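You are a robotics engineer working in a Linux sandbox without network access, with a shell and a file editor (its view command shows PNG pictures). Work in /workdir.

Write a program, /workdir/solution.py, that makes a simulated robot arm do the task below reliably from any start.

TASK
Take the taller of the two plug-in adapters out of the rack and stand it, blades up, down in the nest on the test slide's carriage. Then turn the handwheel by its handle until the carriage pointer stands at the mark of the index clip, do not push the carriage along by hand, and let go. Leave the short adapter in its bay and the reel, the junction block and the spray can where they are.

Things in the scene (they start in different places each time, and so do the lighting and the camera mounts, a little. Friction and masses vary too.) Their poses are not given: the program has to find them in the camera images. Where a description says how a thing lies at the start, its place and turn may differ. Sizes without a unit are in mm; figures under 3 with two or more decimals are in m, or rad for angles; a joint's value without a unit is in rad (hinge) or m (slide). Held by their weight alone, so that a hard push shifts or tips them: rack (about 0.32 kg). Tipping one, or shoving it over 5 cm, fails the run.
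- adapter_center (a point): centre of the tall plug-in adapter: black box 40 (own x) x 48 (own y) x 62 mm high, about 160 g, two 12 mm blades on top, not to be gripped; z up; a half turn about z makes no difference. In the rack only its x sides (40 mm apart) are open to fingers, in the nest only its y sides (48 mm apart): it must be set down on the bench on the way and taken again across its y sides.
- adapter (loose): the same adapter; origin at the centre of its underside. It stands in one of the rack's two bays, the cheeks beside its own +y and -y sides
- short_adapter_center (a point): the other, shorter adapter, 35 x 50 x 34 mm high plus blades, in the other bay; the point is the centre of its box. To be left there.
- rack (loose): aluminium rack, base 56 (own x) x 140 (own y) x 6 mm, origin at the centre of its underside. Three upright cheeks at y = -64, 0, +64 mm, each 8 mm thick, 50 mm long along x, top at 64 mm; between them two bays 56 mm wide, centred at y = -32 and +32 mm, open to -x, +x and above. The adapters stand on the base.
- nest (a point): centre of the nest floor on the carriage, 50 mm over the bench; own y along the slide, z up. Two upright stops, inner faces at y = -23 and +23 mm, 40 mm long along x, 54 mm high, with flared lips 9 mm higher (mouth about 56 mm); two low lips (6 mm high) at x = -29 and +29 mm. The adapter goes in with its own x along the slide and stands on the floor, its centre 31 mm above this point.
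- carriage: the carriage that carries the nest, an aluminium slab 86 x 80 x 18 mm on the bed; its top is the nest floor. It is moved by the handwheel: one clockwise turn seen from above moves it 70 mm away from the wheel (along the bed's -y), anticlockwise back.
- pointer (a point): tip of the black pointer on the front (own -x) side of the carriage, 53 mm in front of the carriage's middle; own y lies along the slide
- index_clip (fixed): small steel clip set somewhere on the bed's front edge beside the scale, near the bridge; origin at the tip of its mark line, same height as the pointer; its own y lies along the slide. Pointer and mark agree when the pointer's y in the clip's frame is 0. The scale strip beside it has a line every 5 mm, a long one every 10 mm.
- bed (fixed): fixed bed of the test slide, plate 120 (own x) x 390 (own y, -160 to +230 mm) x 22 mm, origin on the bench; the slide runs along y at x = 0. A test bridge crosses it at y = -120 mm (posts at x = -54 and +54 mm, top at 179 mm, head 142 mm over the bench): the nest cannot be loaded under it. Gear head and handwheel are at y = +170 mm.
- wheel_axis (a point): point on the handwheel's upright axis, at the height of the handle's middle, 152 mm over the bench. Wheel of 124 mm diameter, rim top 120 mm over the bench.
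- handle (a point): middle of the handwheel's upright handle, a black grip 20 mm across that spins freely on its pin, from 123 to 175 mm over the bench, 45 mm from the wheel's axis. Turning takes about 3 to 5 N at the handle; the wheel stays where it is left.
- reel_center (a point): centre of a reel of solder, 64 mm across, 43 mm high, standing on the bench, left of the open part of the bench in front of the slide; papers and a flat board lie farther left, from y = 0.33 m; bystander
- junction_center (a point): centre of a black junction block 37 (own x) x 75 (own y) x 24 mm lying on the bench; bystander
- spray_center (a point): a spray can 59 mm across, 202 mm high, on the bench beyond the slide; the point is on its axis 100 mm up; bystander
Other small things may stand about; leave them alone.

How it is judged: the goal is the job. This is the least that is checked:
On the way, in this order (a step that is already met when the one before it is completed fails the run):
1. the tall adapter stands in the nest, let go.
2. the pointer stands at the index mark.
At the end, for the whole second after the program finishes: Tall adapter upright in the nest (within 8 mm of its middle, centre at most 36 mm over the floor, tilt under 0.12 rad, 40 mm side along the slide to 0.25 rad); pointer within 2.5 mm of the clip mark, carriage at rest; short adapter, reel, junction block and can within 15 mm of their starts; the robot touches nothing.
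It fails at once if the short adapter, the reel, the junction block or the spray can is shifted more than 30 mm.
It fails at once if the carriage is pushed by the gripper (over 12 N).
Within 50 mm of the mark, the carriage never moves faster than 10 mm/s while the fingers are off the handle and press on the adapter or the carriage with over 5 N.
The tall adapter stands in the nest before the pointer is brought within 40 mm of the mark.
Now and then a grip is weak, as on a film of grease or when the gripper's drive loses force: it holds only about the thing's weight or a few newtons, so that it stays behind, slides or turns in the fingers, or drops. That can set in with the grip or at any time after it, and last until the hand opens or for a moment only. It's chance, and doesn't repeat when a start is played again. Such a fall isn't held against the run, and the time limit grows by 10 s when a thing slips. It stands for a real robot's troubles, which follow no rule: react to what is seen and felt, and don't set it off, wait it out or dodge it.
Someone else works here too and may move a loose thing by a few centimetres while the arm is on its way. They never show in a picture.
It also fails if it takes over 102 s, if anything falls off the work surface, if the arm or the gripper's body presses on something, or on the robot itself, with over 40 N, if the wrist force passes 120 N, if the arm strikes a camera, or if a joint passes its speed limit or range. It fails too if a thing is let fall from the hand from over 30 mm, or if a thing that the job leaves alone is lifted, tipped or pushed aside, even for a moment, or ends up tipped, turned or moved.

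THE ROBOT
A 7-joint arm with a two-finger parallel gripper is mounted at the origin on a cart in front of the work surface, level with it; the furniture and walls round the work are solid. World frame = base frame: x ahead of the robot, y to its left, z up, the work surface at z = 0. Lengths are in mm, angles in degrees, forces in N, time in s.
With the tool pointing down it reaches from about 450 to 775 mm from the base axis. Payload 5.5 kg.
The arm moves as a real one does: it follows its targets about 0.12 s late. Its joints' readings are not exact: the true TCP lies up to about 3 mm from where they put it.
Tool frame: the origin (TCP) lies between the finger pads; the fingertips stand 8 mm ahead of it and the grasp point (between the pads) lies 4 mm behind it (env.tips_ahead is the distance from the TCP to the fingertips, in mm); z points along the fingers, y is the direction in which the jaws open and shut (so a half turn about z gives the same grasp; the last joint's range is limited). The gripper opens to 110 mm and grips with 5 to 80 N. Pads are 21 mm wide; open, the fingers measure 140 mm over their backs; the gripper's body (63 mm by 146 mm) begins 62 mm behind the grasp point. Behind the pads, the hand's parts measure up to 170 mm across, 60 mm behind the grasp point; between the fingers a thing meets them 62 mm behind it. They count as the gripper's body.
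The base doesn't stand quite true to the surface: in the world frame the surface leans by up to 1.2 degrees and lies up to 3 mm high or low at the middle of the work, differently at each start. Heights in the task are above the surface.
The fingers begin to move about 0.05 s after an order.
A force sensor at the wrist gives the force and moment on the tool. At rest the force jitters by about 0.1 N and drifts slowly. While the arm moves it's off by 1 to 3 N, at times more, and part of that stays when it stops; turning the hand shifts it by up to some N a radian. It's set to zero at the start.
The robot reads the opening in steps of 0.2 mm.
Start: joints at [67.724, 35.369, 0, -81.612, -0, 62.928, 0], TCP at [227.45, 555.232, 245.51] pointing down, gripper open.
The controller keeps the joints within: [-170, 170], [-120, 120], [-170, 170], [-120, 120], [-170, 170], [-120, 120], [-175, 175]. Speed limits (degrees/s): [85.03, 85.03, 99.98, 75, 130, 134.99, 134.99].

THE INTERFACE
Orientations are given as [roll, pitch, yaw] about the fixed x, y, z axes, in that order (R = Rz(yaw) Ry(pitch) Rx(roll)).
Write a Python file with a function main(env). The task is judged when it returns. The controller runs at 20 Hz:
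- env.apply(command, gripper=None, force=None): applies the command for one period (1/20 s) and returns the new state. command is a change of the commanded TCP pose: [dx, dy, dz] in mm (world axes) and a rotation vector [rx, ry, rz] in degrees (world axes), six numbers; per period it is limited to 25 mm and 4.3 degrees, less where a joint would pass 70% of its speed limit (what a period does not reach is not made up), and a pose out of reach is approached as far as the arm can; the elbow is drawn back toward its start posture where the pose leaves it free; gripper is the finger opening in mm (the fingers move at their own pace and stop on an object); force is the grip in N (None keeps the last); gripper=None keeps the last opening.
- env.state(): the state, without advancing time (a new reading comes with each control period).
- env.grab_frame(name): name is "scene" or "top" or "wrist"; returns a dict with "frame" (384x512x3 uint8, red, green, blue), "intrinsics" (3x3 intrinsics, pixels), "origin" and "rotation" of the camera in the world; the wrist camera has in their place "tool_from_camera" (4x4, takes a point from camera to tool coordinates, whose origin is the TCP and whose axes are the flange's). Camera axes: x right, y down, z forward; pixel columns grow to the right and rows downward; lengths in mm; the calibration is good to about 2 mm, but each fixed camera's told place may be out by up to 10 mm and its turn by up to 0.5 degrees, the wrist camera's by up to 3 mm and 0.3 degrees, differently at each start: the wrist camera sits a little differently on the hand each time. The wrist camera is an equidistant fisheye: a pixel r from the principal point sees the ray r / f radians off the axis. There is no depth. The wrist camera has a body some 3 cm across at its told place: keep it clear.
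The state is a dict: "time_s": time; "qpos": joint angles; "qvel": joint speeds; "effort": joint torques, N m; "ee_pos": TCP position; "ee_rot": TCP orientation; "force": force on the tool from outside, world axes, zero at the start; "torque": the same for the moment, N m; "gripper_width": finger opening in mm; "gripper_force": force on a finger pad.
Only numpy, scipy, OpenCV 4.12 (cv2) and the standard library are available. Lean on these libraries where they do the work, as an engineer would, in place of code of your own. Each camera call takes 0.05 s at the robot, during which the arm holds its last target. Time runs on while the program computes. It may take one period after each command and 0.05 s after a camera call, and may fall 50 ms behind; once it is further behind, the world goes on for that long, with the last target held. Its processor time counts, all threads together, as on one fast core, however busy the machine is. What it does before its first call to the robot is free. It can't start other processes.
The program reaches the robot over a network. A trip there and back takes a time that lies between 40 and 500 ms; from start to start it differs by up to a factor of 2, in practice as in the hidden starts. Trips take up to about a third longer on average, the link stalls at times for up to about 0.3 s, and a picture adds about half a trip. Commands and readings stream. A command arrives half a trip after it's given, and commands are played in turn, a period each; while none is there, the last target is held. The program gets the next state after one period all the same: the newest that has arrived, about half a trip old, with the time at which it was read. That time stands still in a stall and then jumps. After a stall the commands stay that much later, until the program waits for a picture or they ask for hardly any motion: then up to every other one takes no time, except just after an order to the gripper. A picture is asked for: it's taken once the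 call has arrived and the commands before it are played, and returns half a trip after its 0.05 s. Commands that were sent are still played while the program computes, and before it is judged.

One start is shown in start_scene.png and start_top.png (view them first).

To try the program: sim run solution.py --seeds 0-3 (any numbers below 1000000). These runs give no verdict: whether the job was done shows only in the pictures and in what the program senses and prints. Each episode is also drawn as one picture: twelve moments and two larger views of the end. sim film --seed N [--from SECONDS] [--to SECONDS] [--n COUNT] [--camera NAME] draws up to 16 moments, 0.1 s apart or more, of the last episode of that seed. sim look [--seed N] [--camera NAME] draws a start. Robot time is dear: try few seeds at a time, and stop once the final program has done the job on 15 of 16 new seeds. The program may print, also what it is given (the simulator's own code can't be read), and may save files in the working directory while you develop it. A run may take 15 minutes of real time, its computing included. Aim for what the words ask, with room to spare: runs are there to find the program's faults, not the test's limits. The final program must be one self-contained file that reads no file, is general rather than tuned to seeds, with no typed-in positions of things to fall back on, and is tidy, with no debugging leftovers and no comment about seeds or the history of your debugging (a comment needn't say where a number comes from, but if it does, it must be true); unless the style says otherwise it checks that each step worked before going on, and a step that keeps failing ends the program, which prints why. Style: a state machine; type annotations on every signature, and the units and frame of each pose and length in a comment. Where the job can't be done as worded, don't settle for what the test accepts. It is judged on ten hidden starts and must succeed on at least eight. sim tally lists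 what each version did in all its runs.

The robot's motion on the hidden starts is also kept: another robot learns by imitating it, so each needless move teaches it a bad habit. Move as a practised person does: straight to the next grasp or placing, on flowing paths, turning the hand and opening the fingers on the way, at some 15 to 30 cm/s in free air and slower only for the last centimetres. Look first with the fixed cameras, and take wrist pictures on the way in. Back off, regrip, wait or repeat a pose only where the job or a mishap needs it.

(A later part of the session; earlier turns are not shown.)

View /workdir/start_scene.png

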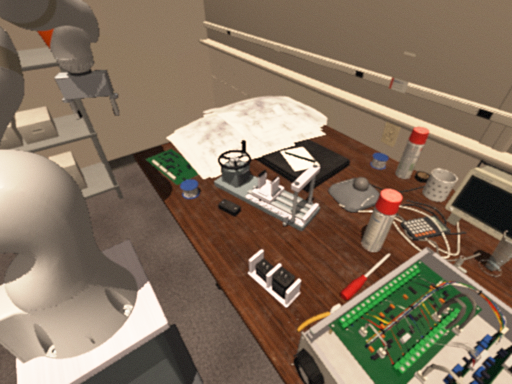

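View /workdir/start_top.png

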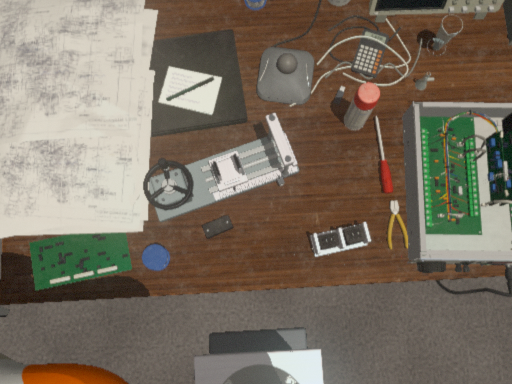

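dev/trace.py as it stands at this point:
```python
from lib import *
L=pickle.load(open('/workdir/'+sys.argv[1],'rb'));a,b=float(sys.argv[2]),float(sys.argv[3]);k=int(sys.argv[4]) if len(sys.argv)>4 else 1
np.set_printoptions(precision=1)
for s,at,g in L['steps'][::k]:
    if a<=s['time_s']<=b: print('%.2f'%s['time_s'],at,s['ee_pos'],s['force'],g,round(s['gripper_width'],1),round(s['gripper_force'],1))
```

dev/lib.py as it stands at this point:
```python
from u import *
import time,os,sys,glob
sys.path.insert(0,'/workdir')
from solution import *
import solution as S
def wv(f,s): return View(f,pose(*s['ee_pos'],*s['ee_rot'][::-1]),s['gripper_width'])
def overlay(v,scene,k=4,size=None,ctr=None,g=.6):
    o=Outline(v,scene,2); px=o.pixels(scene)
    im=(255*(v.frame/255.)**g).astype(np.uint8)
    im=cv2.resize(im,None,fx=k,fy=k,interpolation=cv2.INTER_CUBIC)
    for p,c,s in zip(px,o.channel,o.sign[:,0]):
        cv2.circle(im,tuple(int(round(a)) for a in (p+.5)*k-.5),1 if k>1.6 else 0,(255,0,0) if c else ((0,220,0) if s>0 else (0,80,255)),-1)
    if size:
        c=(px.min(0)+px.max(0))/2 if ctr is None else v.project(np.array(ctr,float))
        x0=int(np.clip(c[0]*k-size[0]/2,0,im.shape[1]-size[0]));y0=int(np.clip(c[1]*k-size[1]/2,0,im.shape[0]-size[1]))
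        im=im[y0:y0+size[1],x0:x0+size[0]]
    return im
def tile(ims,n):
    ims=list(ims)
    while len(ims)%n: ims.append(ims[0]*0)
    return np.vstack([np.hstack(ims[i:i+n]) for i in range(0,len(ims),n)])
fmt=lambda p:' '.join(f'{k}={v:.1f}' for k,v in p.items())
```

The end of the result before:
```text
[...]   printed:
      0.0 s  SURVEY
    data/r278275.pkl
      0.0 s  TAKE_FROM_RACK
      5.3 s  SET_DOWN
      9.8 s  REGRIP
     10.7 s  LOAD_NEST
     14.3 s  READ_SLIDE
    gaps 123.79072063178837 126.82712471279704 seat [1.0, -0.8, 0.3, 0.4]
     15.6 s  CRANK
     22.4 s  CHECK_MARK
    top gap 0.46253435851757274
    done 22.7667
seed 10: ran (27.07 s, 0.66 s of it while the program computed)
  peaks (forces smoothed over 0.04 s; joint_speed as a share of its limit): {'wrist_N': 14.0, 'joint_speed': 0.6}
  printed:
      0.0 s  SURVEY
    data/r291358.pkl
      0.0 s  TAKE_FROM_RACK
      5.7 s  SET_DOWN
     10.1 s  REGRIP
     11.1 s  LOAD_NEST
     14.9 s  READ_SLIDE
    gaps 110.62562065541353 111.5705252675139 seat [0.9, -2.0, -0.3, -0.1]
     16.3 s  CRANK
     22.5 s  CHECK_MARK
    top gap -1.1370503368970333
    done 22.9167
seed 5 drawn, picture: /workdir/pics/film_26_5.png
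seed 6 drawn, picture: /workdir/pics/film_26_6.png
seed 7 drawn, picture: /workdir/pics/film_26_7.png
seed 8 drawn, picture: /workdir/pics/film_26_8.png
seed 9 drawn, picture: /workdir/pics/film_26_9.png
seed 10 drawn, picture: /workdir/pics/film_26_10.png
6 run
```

```bash
cd /workdir/dev; python3 - <<'E'
s=open('truth.py').read()
s=s.replace("'q4',","'Fh',(lambda k:abs(F[k]).max(0).round())(np.flatnonzero(G<24)),'q4',")
open('truth.py','w').write(s)
E
V=1 python3 truth.py 259596 285383 267684 267693 278275 291358 | grep -v '^     5'| cut -c1-250;python3 trace.py data/r267693.pkl 17.0 19.6; python3 trace.py data/r278275.pkl 16.8 20 3
```

View /workdir/a.png

```text
259596 gap -1.8 seat 2.1 -1.3 clip -110 F [ 6.  4. 10.] [ 2.  7. 10.] [25. 17. 23.] Fh [25. 18. 22.] q4 -115.7 q7 108.0
     1 x=431.9 y=-155.6 z=-4.5 yaw=-10.0 lean_x=0.3 lean_y=-0.1 tall_x=0.5 tall_y=-0.4 tall_yaw=0.4 short_x=3.5 short_y=0.7 [0.89, 0.88, 0.83]
     2 x=468.6 y=65.3 z=-0.9 yaw=-90.4 lean_x=0.0 lean_y=0.0 tipped=0.0 side=0.0 [0.85]
     3 x=614.7 y=3.8 z=-3.0 yaw=0.4 lean_x=1.6 lean_y=-0.2 carriage=17.6 clip=-107.6 wheel=-8.4 held_x=-2.5 held_y=1.7 held_z=-30.7 held_pitch=-5.3 [0.78, 0.93, 0.0, 0.89, 0.95, 0.0, 0.46]
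     4 x=614.2 y=3.7 z=-2.9 yaw=0.3 lean_x=1.6 lean_y=-0.4 carriage=17.3 clip=-112.9 wheel=-8.2 held_x=-2.5 held_y=1.7 held_z=-30.7 held_pitch=-5.3 seat_x=1.6 seat_y=-2.2 seat_z=0.1 seat_tilt=0.0 [0.85, 0.66, 0.68, 0.91, 0.8, 0.64, 0.91]
     6 x=610.0 y=-1.3 z=-9.0 yaw=0.2 lean_x=0.0 lean_y=0.0 carriage=-111.0 clip=-107.6 wheel=-8.8 held_x=-2.5 held_y=1.7 held_z=-30.7 held_pitch=-5.3 seat_x=1.6 seat_y=-2.2 seat_z=0.1 seat_tilt=0.0 [0.56, 0.48, 0.74, 0.28, 0.03, 0.0, 0.75]
285383 gap -0.1 seat 1.4 -0.2 clip -103 F [ 2.  3. 10.] [3. 1. 9.] [15. 12. 11.] Fh [16. 11.  9.] q4 -115.4 q7 94.0
     1 x=491.9 y=-169.3 z=6.2 yaw=-23.7 lean_x=0.7 lean_y=0.4 tall_x=-1.1 tall_y=0.0 tall_yaw=-0.9 short_x=3.4 short_y=0.4 [0.92, 0.94, 0.76]
     2 x=506.1 y=3.3 z=6.4 yaw=-85.6 lean_x=0.0 lean_y=0.0 tipped=0.0 side=0.0 [0.91]
     3 x=643.4 y=18.0 z=2.9 yaw=2.6 lean_x=0.5 lean_y=0.6 carriage=-3.4 clip=-101.6 wheel=239.7 held_x=0.6 held_y=2.0 held_z=-36.9 held_pitch=-3.1 [0.99, 0.9, 0.0, 0.66, 0.0, 0.5, 0.67]
     4 x=643.0 y=17.9 z=3.3 yaw=2.5 lean_x=0.5 lean_y=0.5 carriage=-3.4 clip=-102.6 wheel=243.1 held_x=0.6 held_y=2.0 held_z=-36.9 held_pitch=-3.1 seat_x=1.1 seat_y=-1.5 seat_z=-0.1 seat_tilt=0.2 [0.82, 0.71, 0.64, 0.75, 0.8, 0.97, 0.93]
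     6 x=641.0 y=15.6 z=-0.2 yaw=2.9 lean_x=0.0 lean_y=0.0 carriage=-101.4 clip=-101.6 wheel=243.3 held_x=0.6 held_y=2.0 held_z=-36.9 held_pitch=-3.1 seat_x=1.1 seat_y=-1.5 seat_z=-0.1 seat_tilt=0.2 [0.67, 0.55, 0.85, 0.28, 0.03, 0.0, 0.6]
267684 gap 0.7 seat 2.6 -1.5 clip -96 F [ 3.  4. 11.] [ 3.  1. 10.] [18. 11. 12.] Fh [18. 11. 12.] q4 -116.0 q7 116.0
     1 x=426.4 y=-166.8 z=-1.0 yaw=185.7 lean_x=0.1 lean_y=-0.8 tall_x=-0.1 tall_y=0.8 tall_yaw=1.8 short_x=-2.2 short_y=0.3 [0.95, 0.99, 0.9]
     2 x=492.9 y=-32.5 z=2.7 yaw=88.8 lean_x=0.0 lean_y=0.0 tipped=0.0 side=0.0 [0.76]
     3 x=624.5 y=-35.0 z=2.1 yaw=-0.7 lean_x=1.0 lean_y=-0.9 carriage=-7.3 clip=-92.0 wheel=221.5 held_x=-0.6 held_y=-0.1 held_z=-39.0 held_pitch=-0.4 [0.99, 0.84, 0.0, 0.55, 0.0, 0.0, 0.79]
     4 x=624.0 y=-34.6 z=2.2 yaw=-0.8 lean_x=1.2 lean_y=-1.0 carriage=-7.4 clip=-96.2 wheel=222.7 held_x=-0.6 held_y=-0.1 held_z=-39.0 held_pitch=-0.4 seat_x=2.1 seat_y=-2.9 seat_z=-0.3 seat_tilt=0.1 [0.98, 0.71, 0.58, 0.83, 0.71, 0.97, 0.98]
     6 x=625.4 y=-34.5 z=2.2 yaw=-0.0 lean_x=0.0 lean_y=0.0 carriage=-94.0 clip=-92.0 wheel=221.5 held_x=-0.6 held_y=-0.1 held_z=-39.0 held_pitch=-0.4 seat_x=2.1 seat_y=-2.9 seat_z=-0.3 seat_tilt=0.1 [0.53, 0.55, 0.67, 0.16, 0.0, 0.0, 0.7]
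267693 gap -0.1 seat 2.1 0.1 clip -110 F [5. 4. 9.] [ 2.  2. 10.] [29. 19. 21.] Fh [27. 19. 21.] q4 -115.6 q7 96.0
     1 x=476.6 y=-164.6 z=2.7 yaw=-21.1 lean_x=0.4 lean_y=0.1 tall_x=1.0 tall_y=-0.4 tall_yaw=-0.7 short_x=-1.3 short_y=0.2 [0.91, 0.93, 0.94]
     2 x=504.5 y=-9.0 z=2.4 yaw=-77.6 lean_x=0.0 lean_y=0.0 tipped=0.0 side=0.0 [0.96]
     3 x=642.6 y=33.8 z=-1.3 yaw=11.9 lean_x=0.6 lean_y=0.2 carriage=15.8 clip=-108.6 wheel=-18.2 held_x=1.5 held_y=0.0 held_z=-34.6 held_pitch=-1.0 [0.98, 0.91, 0.0, 0.79, 0.73, 0.0, 0.93]
     4 x=642.1 y=33.2 z=-0.7 yaw=11.9 lean_x=0.5 lean_y=-0.0 carriage=15.5 clip=-112.3 wheel=-18.2 held_x=1.5 held_y=0.0 held_z=-34.6 held_pitch=-1.0 seat_x=1.8 seat_y=-1.1 seat_z=0.8 seat_tilt=0.1 [0.85, 0.67, 0.64, 0.92, 0.75, 0.7, 0.94]
     6 x=640.6 y=33.3 z=-0.3 yaw=11.9 lean_x=0.5 lean_y=-0.0 carriage=-128.0 clip=-112.3 wheel=10.3 held_x=1.5 held_y=0.0 held_z=-34.6 held_pitch=-1.0 seat_x=1.8 seat_y=-1.1 seat_z=0.8 seat_tilt=0.1 [0.48, 0.0, 0.0, 0.83, 0.08, 0.09]
     6 x=640.6 y=33.3 z=-0.3 yaw=11.9 lean_x=0.5 lean_y=-0.0 carriage=-128.0 clip=-112.3 wheel=59.6 held_x=1.5 held_y=0.0 held_z=-34.6 held_pitch=-1.0 seat_x=1.8 seat_y=-1.1 seat_z=0.8 seat_tilt=0.1 [0.52, 0.0, 0.0, 0.89, 0.81, 0.73]
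     6 x=640.6 y=33.3 z=-0.3 yaw=11.9 lean_x=0.5 lean_y=-0.0 carriage=-128.0 clip=-112.3 wheel=59.6 held_x=1.5 held_y=0.0 held_z=-34.6 held_pitch=-1.0 seat_x=1.8 seat_y=-1.1 seat_z=0.8 seat_tilt=0.1 [0.52, 0.0, 0.0, 0.89, 0.81, 0.73]
     6 x=640.6 y=33.3 z=-0.3 yaw=11.9 lean_x=0.5 lean_y=-0.0 carriage=-128.0 clip=-112.3 wheel=59.6 held_x=1.5 held_y=0.0 held_z=-34.6 held_pitch=-1.0 seat_x=1.8 seat_y=-1.1 seat_z=0.8 seat_tilt=0.1 [0.54, 0.0, 0.0, 0.89, 0.81, 0.73]
     6 x=640.6 y=33.3 z=-0.3 yaw=11.9 lean_x=0.5 lean_y=-0.0 carriage=-128.0 clip=-112.3 wheel=179.7 held_x=1.5 held_y=0.0 held_z=-34.6 held_pitch=-1.0 seat_x=1.8 seat_y=-1.1 seat_z=0.8 seat_tilt=0.1 [0.54, 0.0, 0.0, 0.88, 0.66]
     6 x=640.6 y=33.3 z=-0.3 yaw=11.9 lean_x=0.5 lean_y=-0.0 carriage=-128.0 clip=-112.3 wheel=299.8 held_x=1.5 held_y=0.0 held_z=-34.6 held_pitch=-1.0 seat_x=1.8 seat_y=-1.1 seat_z=0.8 seat_tilt=0.1 [0.54, 0.0, 0.0, 0.88, 0.65, 0.1]
     6 x=640.6 y=33.6 z=-0.2 yaw=11.9 lean_x=0.5 lean_y=-0.0 carriage=-128.0 clip=-112.3 wheel=59.6 held_x=1.5 held_y=0.0 held_z=-34.6 held_pitch=-1.0 seat_x=1.8 seat_y=-1.1 seat_z=0.8 seat_tilt=0.1 [0.53, 0.0, 0.0, 0.9, 0.81, 0.82]
     7 x=640.5 y=28.9 z=-1.0 yaw=12.1 lean_x=0.0 lean_y=0.0 carriage=-109.1 clip=-108.6 wheel=-18.5 held_x=1.5 held_y=0.0 held_z=-34.6 held_pitch=-1.0 seat_x=1.8 seat_y=-1.1 seat_z=0.8 seat_tilt=0.1 [0.55, 0.57, 0.65, 0.22, 0.0, 0.0, 0.85]
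278275 gap 0.6 seat 1.4 0.6 clip -110 F [ 2.  3. 10.] [ 2.  1. 10.] [19. 15. 21.] Fh [19. 15. 21.] q4 -115.2 q7 107.0
     1 x=466.9 y=-151.7 z=2.6 yaw=181.4 lean_x=-1.2 lean_y=0.4 tall_x=-1.0 tall_y=0.5 tall_yaw=-1.0 short_x=-2.2 short_y=-0.2 [0.88, 0.86, 0.59]
     2 x=458.5 y=123.0 z=1.6 yaw=88.1 lean_x=0.0 lean_y=0.0 tipped=0.0 side=0.0 [0.9]
     3 x=586.3 y=81.8 z=-1.8 yaw=-3.0 lean_x=0.2 lean_y=0.5 carriage=16.8 clip=-109.0 wheel=-12.4 held_x=0.6 held_y=2.3 held_z=-35.8 held_pitch=-2.1 [0.95, 0.86, 0.0, 0.8, 0.45, 0.0, 0.83]
     4 x=586.0 y=81.9 z=-1.7 yaw=-3.0 lean_x=0.2 lean_y=0.4 carriage=16.6 clip=-110.3 wheel=-13.5 held_x=0.6 held_y=2.3 held_z=-35.8 held_pitch=-2.1 seat_x=1.0 seat_y=-0.8 seat_z=0.3 seat_tilt=0.4 [0.79, 0.66, 0.61, 0.89, 0.78, 0.78, 0.86]
     6 x=594.5 y=85.2 z=-6.0 yaw=-2.9 lean_x=0.0 lean_y=0.0 carriage=-108.6 clip=-109.0 wheel=-14.4 held_x=0.6 held_y=2.3 held_z=-35.8 held_pitch=-2.1 seat_x=1.0 seat_y=-0.8 seat_z=0.3 seat_tilt=0.4 [0.75, 0.75, 0.74, 0.23, 0.06, 0.27, 0.75]
291358 gap -0.4 seat 0.8 -1.1 clip -98 F [ 2.  3. 12.] [ 2.  2. 10.] [12. 11.  8.] Fh [12. 12.  8.] q4 -115.5 q7 114.0
     1 x=463.9 y=-198.6 z=1.1 yaw=181.1 lean_x=-0.1 lean_y=0.8 tall_x=-1.4 tall_y=1.7 tall_yaw=1.1 short_x=-3.4 short_y=-0.2 [0.96, 0.99, 0.94]
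     2 x=469.3 y=-46.4 z=1.8 yaw=93.6 lean_x=0.0 lean_y=0.0 tipped=0.0 side=0.0 [0.91]
     3 x=628.9 y=-5.7 z=-0.8 yaw=2.8 lean_x=0.6 lean_y=0.7 carriage=14.5 clip=-94.1 wheel=334.6 held_x=1.8 held_y=-0.5 held_z=-29.7 held_pitch=0.3 [0.97, 0.88, 0.0, 0.89, 0.7, 0.67, 0.83]
     4 x=628.3 y=-5.4 z=-1.0 yaw=2.8 lean_x=0.8 lean_y=0.6 carriage=14.3 clip=-97.2 wheel=334.5 held_x=1.8 held_y=-0.5 held_z=-29.7 held_pitch=0.3 seat_x=0.9 seat_y=-2.0 seat_z=-0.3 seat_tilt=-0.1 [0.75, 0.7, 0.69, 0.93, 0.77, 0.69, 0.98]
     6 x=628.1 y=-0.9 z=-3.7 yaw=2.4 lean_x=0.0 lean_y=0.0 carriage=-95.3 clip=-94.1 wheel=333.9 held_x=1.8 held_y=-0.5 held_z=-29.7 held_pitch=0.3 seat_x=0.9 seat_y=-2.0 seat_z=-0.3 seat_tilt=-0.1 [0.61, 0.62, 0.75, 0.19, 0.0, 0.0, 0.77]
17.02 [651.7 193.3 159.9 -78.1   0. ] [651.6 193.2 178.8] [ 2.  -0.6  0.2] 56.0 55.9 0.0
17.07 [651.7 193.3 156.1 -78.1   0. ] [651.6 193.3 173.3] [ 2.1 -0.1  0.2] 56.0 55.9 0.0
17.12 [651.7 193.3 153.6 -78.1   0. ] [651.7 193.3 169.8] [1.9 0.4 0.3] 56.0 55.9 0.0
17.18 [651.7 193.3 152.6 -78.1   0. ] [651.7 193.3 165. ] [2.2 0.3 0.5] 0.0 55.9 0.0
17.22 [651.7 193.3 152.6 -78.1   0. ] [651.7 193.3 161.7] [ 2.  -0.1  0.7] 0.0 55.9 0.0
17.26 [651.7 193.3 152.6 -78.1   0. ] [651.7 193.3 158.7] [ 1.8  0.2 -0.3] 0.0 55.9 0.0
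17.32 [651.7 193.3 152.6 -78.1   0. ] [651.6 193.3 155.4] [ 2.  -0.3 -1.2] 0.0 55.9 0.0
17.36 [651.7 193.3 152.6 -78.1   0. ] [651.6 193.3 153.9] [ 2.1 -0.1 -1. ] 0.0 53.0 0.0
17.43 [651.7 193.3 152.6 -78.1   0. ] [651.6 193.3 153. ] [ 2.  -0.4 -0.1] 0.0 33.2 0.0
17.47 [651.7 193.3 152.6 -78.1   0. ] [651.5 193.3 152.8] [-22.8  -3.7   6.6] 0.0 19.6 13.4
17.52 [651.7 193.3 152.6 -78.1   0. ] [651.2 193.3 152.7] [-7.4 -1.7  7.6] 0.0 19.6 14.0
17.57 [651.7 193.3 152.6 -78.1   0. ] [651.2 193.4 152.7] [-7.5 -1.5  8. ] 0.0 19.6 14.0
17.60 [651.5 191.9 152.6 -78.1   0. ] [651.2 193.3 152.7] [-7.6 -1.5  8.2] 0.0 19.6 14.0
17.60 [651.2 189.8 152.6 -78.1   0. ] [651.2 193.3 152.7] [-7.6 -1.5  8.2] 0.0 19.6 14.0
17.60 [650.2 185.7 152.6 -78.1   0. ] [651.2 193.3 152.7] [-7.6 -1.5  8.2] 0.0 19.6 14.0
17.77 [648.1 180.1 152.5 -78.1   0. ] [651.2 193.  152.8] [-6.4  3.4  7.6] 0.0 19.6 14.0
17.82 [645.1 174.4 152.5 -78.1   0. ] [651.2 192.8 152.8] [-6.1  4.1  6.7] 0.0 19.6 14.0
17.87 [641.3 169.2 152.4 -78.1   0. ] [651.1 192.5 152.8] [-5.8  5.2  6.6] 0.0 19.6 14.0
17.91 [636.8 164.6 152.4 -78.1   0. ] [651.  191.7 152.8] [-4.8  5.6  6.8] 0.0 19.6 14.0
17.98 [631.7 160.7 152.4 -78.1   0. ] [650.3 188.5 152.7] [-1.2  5.9  5.6] 0.0 19.6 14.0
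18.01 [626.  157.5 152.3 -78.1   0. ] [649.6 185.8 152.7] [0.3 5.9 5.9] 0.0 19.6 14.0
18.07 [620.  155.2 152.3 -78.1   0. ] [647.4 180.  152.8] [4.  4.6 5.9] 0.0 19.6 14.0
18.12 [613.7 153.8 152.3 -78.1   0. ] [644.1 173.8 152.8] [5.3 2.5 5.7] 0.0 19.6 14.0
18.18 [607.2 153.3 152.3 -78.1   0. ] [640.4 168.8 152.8] [7.1 1.4 6.8] 0.0 19.6 14.0
18.22 [600.8 153.7 152.3 -78.1   0. ] [636.7 165.  152.8] [ 8.  -1.2  6.3] 0.0 19.6 14.0
18.27 [594.5 155.1 152.3 -78.1   0. ] [630.9 160.5 152.8] [ 9.  -2.3  7.3] 0.0 19.6 14.0
18.32 [588.4 157.3 152.3 -78.1   0. ] [625.3 157.4 152.8] [ 9.  -5.2  7.8] 0.0 19.6 14.0
18.37 [582.7 160.4 152.3 -78.1   0. ] [620.4 155.4 152.8] [ 8.5 -7.   9.6] 0.0 19.6 14.0
18.43 [577.6 164.2 152.4 -78.1   0. ] [613.1 153.8 152.9] [  7.7 -10.4  10.9] 0.0 19.6 14.0
18.46 [573.  168.8 152.4 -78.1   0. ] [608.9 153.4 152.9] [  6.5 -11.8  11.3] 0.0 19.6 14.0
18.51 [569.1 173.9 152.4 -78.1   0. ] [602.5 153.5 152.9] [  4.7 -13.8  13.3] 0.0 19.6 14.0
18.57 [566.  179.6 152.5 -78.1   0. ] [595.1 154.8 152.8] [  3.1 -15.9  14.6] 0.0 19.6 14.0
18.62 [563.8 185.7 152.5 -78.1   0. ] [588.  157.4 152.8] [ -0.2 -17.8  16.2] 0.0 19.6 14.0
18.64 [562.4 192.  152.6 -78.1   0. ] [586.  158.3 152.8] [ -1.2 -17.5  16.7] 0.0 19.6 14.0
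18.72 [562.  198.4 152.7 -78.1   0. ] [577.9 163.7 152.8] [ -6.8 -19.   19.8] 0.0 19.6 14.0
18.77 [562.5 204.9 152.7 -78.1   0. ] [572.5 169.1 152.8] [ -8.6 -17.   19.4] 0.0 19.8 14.0
18.82 [563.9 211.2 152.8 -78.1   0. ] [569.2 173.5 152.8] [-10.7 -14.7  20. ] 0.0 19.8 14.0
18.87 [566.1 217.2 152.8 -78.1   0. ] [566.1 179.2 152.8] [-13.  -12.8  20.6] 0.0 19.6 14.0
18.92 [569.3 222.9 152.9 -78.1   0. ] [563.8 185.4 152.9] [-15.2 -11.8  21.2] 0.0 19.6 14.1
18.98 [573.2 228.  152.9 -78.1   0. ] [562.  192.7 152.8] [-22.4  -9.2  21.4] 0.0 19.8 14.1
19.02 [577.8 232.5 152.9 -78.1   0. ] [561.3 199.3 152.7] [-27.1  -7.7  20.2] 0.0 20.8 14.1
19.07 [583.  236.4 153.  -78.1   0. ] [561.8 205.9 152.6] [-15.8   4.4   3.1] 0.0 17.4 3.3
19.11 [588.7 239.4 153.  -78.1   0. ] [563.7 210.3 152.7] [2.2 0.6 0.8] 0.0 8.7 0.0
19.16 [594.8 241.6 153.  -78.1   0. ] [566.5 216.3 152.9] [ 0.9 -0.6  0.3] 0.0 2.9 0.0
19.22 [594.8 241.6 153.  -78.1   0. ] [570.1 222.8 152.9] [ 0.8  0.4 -0.1] 0.0 1.0 0.0
19.27 [594.8 241.6 153.  -78.1   0. ] [574.7 228.6 152.9] [ 1.5  0.3 -0.1] 80.0 0.5 0.0
19.32 [594.8 241.6 153.  -78.1   0. ] [578.5 232.2 153. ] [1.8 0.2 0.2] 80.0 0.5 0.0
19.37 [594.8 241.6 153.  -78.1   0. ] [583.7 236.  153. ] [1.9 0.8 0.4] 80.0 0.5 0.0
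19.43 [594.8 241.6 153.9 -78.1   0. ] [589.7 239.3 153.1] [3.7 1.3 0.8] 80.0 0.5 0.0
19.45 [594.8 241.6 156.3 -78.1   0. ] [591.4 240.1 153.1] [3.9 0.9 0.6] 80.0 0.5 0.0
19.50 [594.8 241.6 160.5 -78.1   0. ] [593.4 241.  153. ] [ 2.9  0.3 -0.2] 80.0 0.5 0.0
19.57 [594.8 241.6 166.3 -78.1   0. ] [594.4 241.4 153. ] [ 2.3 -0.1 -0.2] 80.0 14.8 0.0
16.86 [636.6 238.4 165.9 -93.    0. ] [635.9 237.4 189.3] [0.7 1.  1.1] 56.0 55.9 0.0
17.02 [636.6 238.4 154.1 -93.    0. ] [636.5 238.4 172.2] [-0.1  0.4 -0.8] 56.0 55.9 0.0
17.09 [636.6 238.4 150.7 -93.    0. ] [636.5 238.4 165.8] [ 0.1 -0.1 -0.5] 0.0 55.9 0.0
17.32 [636.6 238.4 150.7 -93.    0. ] [636.5 238.4 151.8] [-0.1 -0.3 -1.4] 0.0 53.0 0.0
17.46 [636.6 238.4 150.7 -93.    0. ] [636.2 238.5 150.7] [-5.8 -0.5  7.1] 0.0 19.6 14.0
17.61 [636.1 237.  150.7 -93.    0. ] [636.2 238.5 150.8] [-6.4 -0.4  6.4] 0.0 19.6 14.0
17.77 [630.7 226.  150.7 -93.    0. ] [636.2 238.3 150.8] [-5.2  2.3  6. ] 0.0 19.6 14.0
17.90 [616.7 212.7 150.7 -93.    0. ] [634.7 234.4 150.8] [0.3 6.3 3.5] 0.0 19.6 14.0
18.04 [598.4 206.5 150.8 -93.    0. ] [627.  221.9 150.9] [5.4 1.4 3.9] 0.0 19.6 14.0
18.22 [579.2 208.5 150.9 -93.    0. ] [609.2 209.3 151.1] [ 6.2 -3.8  6.9] 0.0 19.6 14.0
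18.35 [562.6 218.4 151.1 -93.    0. ] [592.4 206.4 151.3] [ 4.1 -9.6 10.9] 0.0 19.6 14.0
18.52 [551.7 234.3 151.2 -93.    0. ] [571.8 211.8 151.4] [ -3.1 -14.9  15.1] 0.0 19.6 14.0
18.67 [548.5 253.4 151.3 -93.    0. ] [557.2 224.5 151.4] [-11.6 -14.5  18.5] 0.0 19.6 14.1
18.82 [553.5 272.  151.3 -93.    0. ] [549.2 242.4 151.5] [-18.7  -8.2  19.9] 0.0 19.6 14.1
18.97 [565.9 286.8 151.3 -93.    0. ] [549.5 262.  151.4] [-17.4   1.2  14.2] 0.0 19.6 14.1
19.09 [583.4 295.1 151.2 -93.    0. ] [556.2 276.9 151.3] [-13.3   4.6   5.5] 0.0 19.6 14.0
19.26 [602.7 295.2 151.1 -93.    0. ] [572.2 291.  151.1] [-8.1  6.2 -1.5] 0.0 19.6 14.0
19.42 [620.3 287.3 151.  -93.    0. ] [591.7 295.9 150.9] [-4.2  5.8 -3.8] 0.0 19.6 14.0
19.56 [632.9 272.7 150.8 -93.    0. ] [609.5 292.7 150.8] [-3.3  4.4 -3.7] 0.0 19.6 14.0
19.71 [638.3 254.2 150.7 -93.    0. ] [625.3 282.  150.7] [-2.   4.4 -2.9] 0.0 19.6 14.0
19.87 [635.4 235.1 150.7 -93.    0. ] [635.6 264.6 150.7] [-0.7  5.4 -0.4] 0.0 19.6 14.0
```

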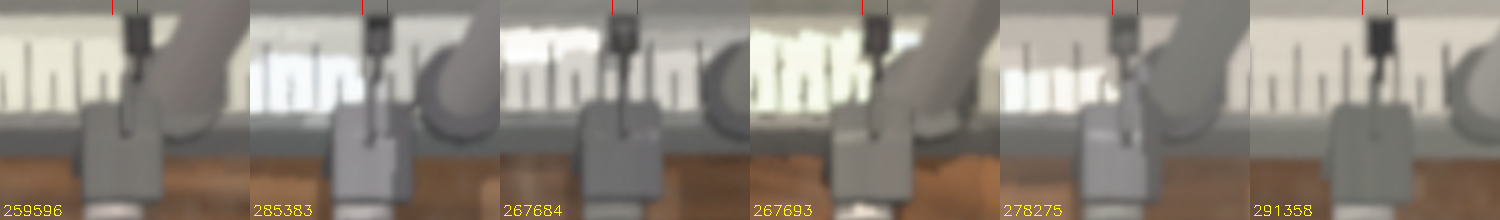

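```bash
cd /workdir/dev; cat > t11.py <<'E'
from lib import *
from scipy.ndimage import median_filter as mf
ims=[]
for fn in '303453 265152 256860 299705 259596 285383 267684 267693 278275 291358'.split():
    L=pickle.load(open('/workdir/data/r%s.pkl'%fn,'rb'))
    p=[x for x in L['fits'] if x[0]==3][-1][1];v=wv(*L['shots'][4][1:]);p=fit_loaded_slide(v,p).params
    xs=np.arange(-85,-38,.25);ys=np.arange(40,-135,-.25)
    P=np.stack(np.broadcast_arrays(xs[::-1,None],ys[None,:],25.3),-1)
    px=v.project(carry(placed(p),P)).astype(np.float32)
    im=cv2.remap((255*(v.frame/255.)**.7).astype(np.uint8),px,None,cv2.INTER_CUBIC)
    for y in range(-130,40,10): cv2.line(im,(int((40-y)/.25),0),(int((40-y)/.25),20),(255,0,0))
    ims.append(np.hstack([im,overlay(v,loaded_slide_model(p),6,(250,im.shape[0]),carry(placed(p),[-66,p['clip'],25]))]))
save('../a.png',tile(ims,2))
E
python3 t11.py
```

View /workdir/a.png

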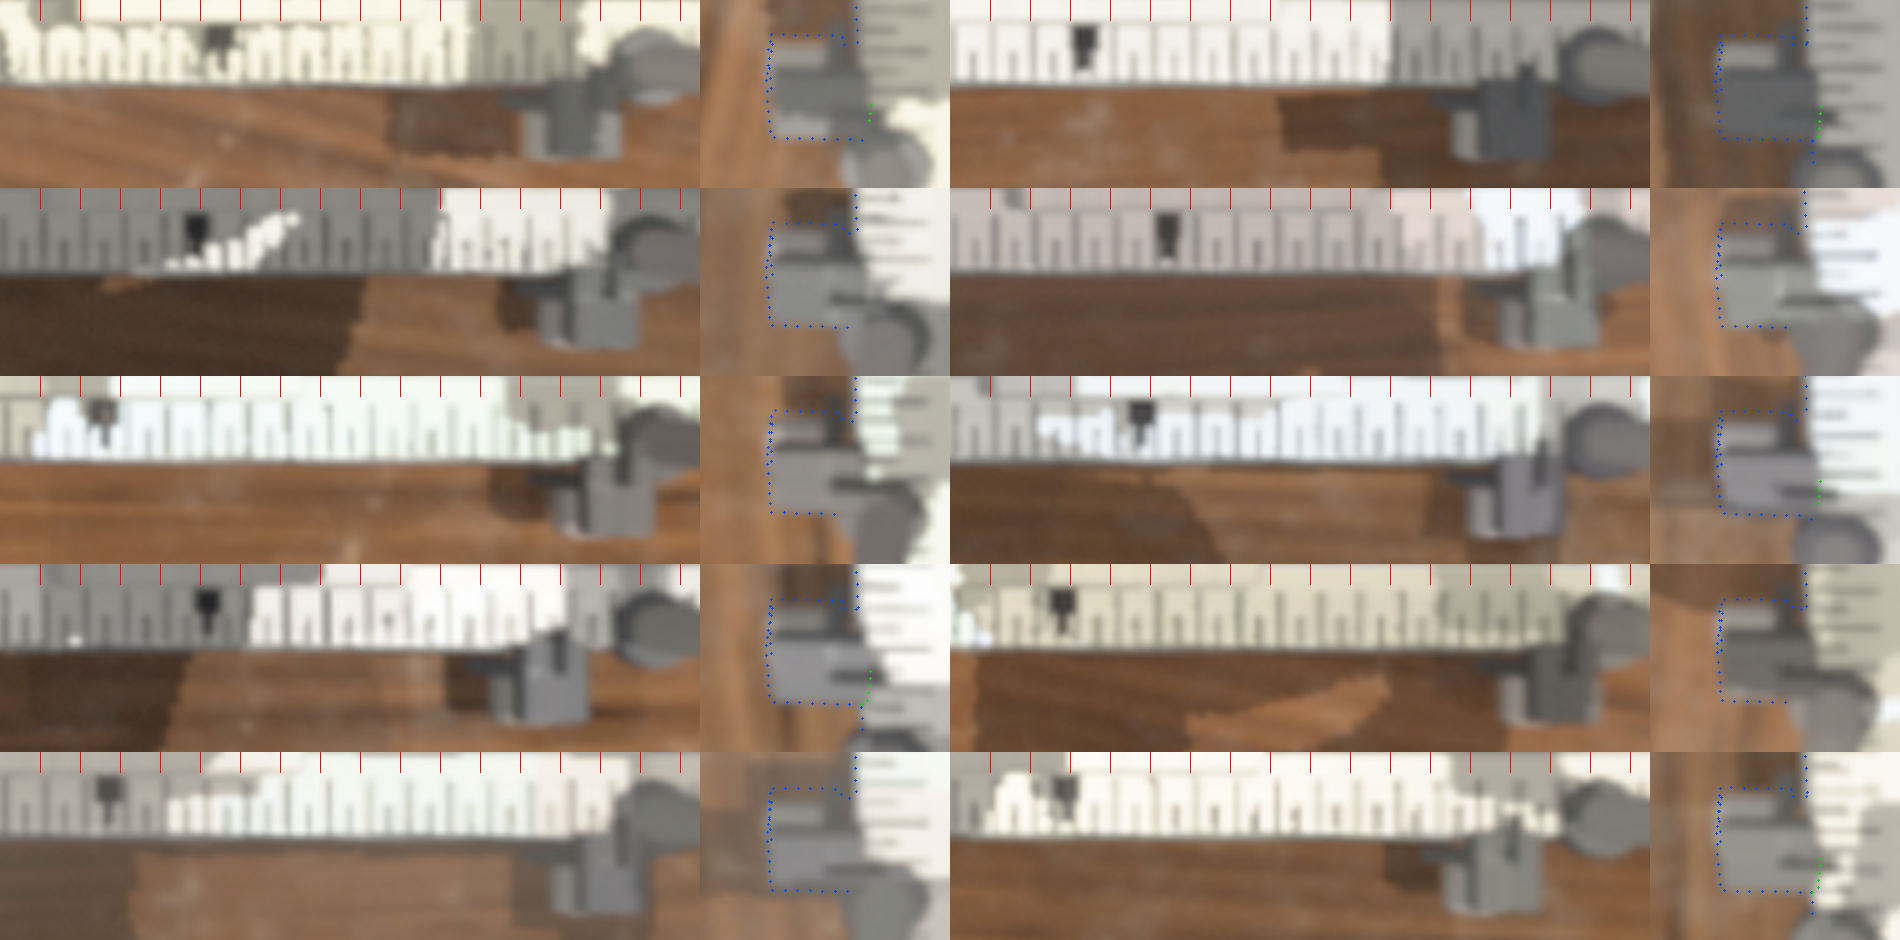

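```bash
cd /workdir/dev; cat > t12.py <<'E'
from lib import *
from scipy.ndimage import median_filter as mf, gaussian_filter1d as gf
d=pickle.load(open('../data/c1.pkl','rb'))
fns='303453 265152 256860 299705 259596 285383 267684 267693 278275 291358'.split()
Ls=[pickle.load(open('/workdir/data/r%s.pkl'%fn,'rb')) for fn in fns]
truth=np.array([92.7-.7,107.8+1,102.06+.5,99.2+.6,129-2.4,98.7-1,86.8+.2,125.2-.4,125.9+.6,110.6-.8])
def build(fr,fz,pr,kz,kr):
    S.BED = Body((Tone.LIGHT, box((-60, 60), (-160, 230), (0, 20.5))),(Tone.LIGHT, box((-36, 36), (134, 206), (22, 95))),
           (Tone.LIGHT, box((-64.5, 64.5), (-133, -107), (165, 179))),(Tone.UNKNOWN, box((-20, 20), (-135, -105), (142, 165))),
           *[(Tone.STEEL, post(x, -120, (pr, 22), (pr, 165), sides=8)) for x in (-54, 54)],*[(Tone.STEEL, post(x, -120, (fr, 22), (fr, fz))) for x in (-54, 54)])
    S.CLIP = Body((Tone.STEEL, box((-78, -58), (-7.5, 7.5), (16.5, 29.6))), (Tone.STEEL, box((-79, -64), (-kr,kr), (kz, 16.5))))
ims=[]
for a in [None,(9,28,6,10.5,5.5),(9,28,6,12,5.5)]:
    if a: build(*a)
    R=[]
    for L in Ls:
        p=[x for x in L['fits'] if x[0]==3][-1][1];v=wv(*L['shots'][4][1:]);p=fit_loaded_slide(v,p).params
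        t=find_slide(View(L['shots'][0][1])).params
        ys=np.arange(-135,65,.2);P=np.stack(np.broadcast_arrays(np.linspace(-51,-47,6)[:,None],ys,25.3),-1)
        s=np.log(v.sample(np.zeros(6,int),v.project(carry(placed(p),P))).mean(0)+10);s=np.clip(mf(s,25)-s,-.03,.08)
        ph=lambda w:np.angle((s*w*np.exp(2j*np.pi*ys/10)).sum())/2/np.pi*10
        far=ph((ys>p['clip']+5)&(ys<p['clip']+45));near=ph((abs(ys-p['carriage'])<38)&(abs(ys-p['carriage']+3)>8))
        R.append((p['carriage']-p['clip'],t['carriage']-t['clip'],p['carriage']-p['clip']+far,p['carriage']-near-p['clip']+far,far,near))
        if a==(9,28,6,12,5.5): ims.append(overlay(v,loaded_slide_model(p),6,(300,300),carry(placed(p),[-60,p['clip']-8,25])))
    R=np.array(R);R[:,:4]-=truth[:,None];print(a);print(R.T);print(R.mean(0),R.std(0))
save('../a.png',tile(ims,5))
E
python3 t12.py
```

View /workdir/a.png

```text
None
[[ 0.89  0.77  1.03  1.07  3.6   1.45  1.8   3.01  0.33  1.77]
 [ 0.12 -0.72 -0.44 -0.15 -1.14  0.88 -1.51 -0.68 -0.79 -0.68]
 [-0.83 -0.63 -0.88 -0.97  0.11 -0.83 -0.32 -0.2  -2.22  0.01]
 [ 0.24  0.06  0.27  0.53  1.77  0.61  1.16  1.7  -0.86  1.1 ]
 [-1.72 -1.41 -1.91 -2.03 -3.49 -2.29 -2.11 -3.2  -2.55 -1.76]
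 [-1.07 -0.7  -1.15 -1.5  -1.66 -1.44 -1.48 -1.9  -1.36 -1.09]]
[ 1.57 -0.51 -0.68  0.66 -2.25 -1.33] [0.97 0.63 0.63 0.76 0.63 0.32]
(9, 28, 6, 10.5, 5.5)
[[ 0.67  0.41  0.81  0.64  2.87  0.98  1.06  2.08 -0.25  1.12]
 [ 0.17 -0.91 -0.39 -0.12 -1.28  0.83 -1.25 -0.8  -0.85 -0.7 ]
 [-0.74 -0.51 -0.66 -0.72  0.18 -0.71 -0.05 -0.2  -2.19 -0.  ]
 [ 0.13 -0.13  0.26  0.35  1.44  0.37  0.73  1.2  -1.13  0.68]
 [-1.42 -0.92 -1.48 -1.36 -2.69 -1.69 -1.11 -2.28 -1.94 -1.12]
 [-0.88 -0.38 -0.92 -1.07 -1.26 -1.08 -0.78 -1.4  -1.06 -0.68]]
[ 1.04 -0.53 -0.56  0.39 -1.6  -0.95] [0.83 0.63 0.63 0.68 0.53 0.28]
(9, 28, 6, 12, 5.5)
[[ 0.84  0.45  0.47  0.9   2.6   1.54  1.13  1.88  0.9   1.06]
 [-0.15 -0.96 -0.6  -0.06 -1.38  0.57 -1.16 -1.15 -0.78 -0.98]
 [-0.58 -0.56 -0.96 -0.44 -0.04 -0.14  0.02 -0.41 -1.02 -0.04]
 [ 0.3  -0.11 -0.06  0.61  1.19  0.93  0.8   0.99  0.02  0.63]
 [-1.42 -1.01 -1.43 -1.33 -2.65 -1.68 -1.11 -2.29 -1.93 -1.11]
 [-0.88 -0.45 -0.89 -1.05 -1.24 -1.08 -0.78 -1.4  -1.05 -0.68]]
[ 1.18 -0.66 -0.42  0.53 -1.59 -0.95] [0.63 0.58 0.35 0.44 0.51 0.26]
```

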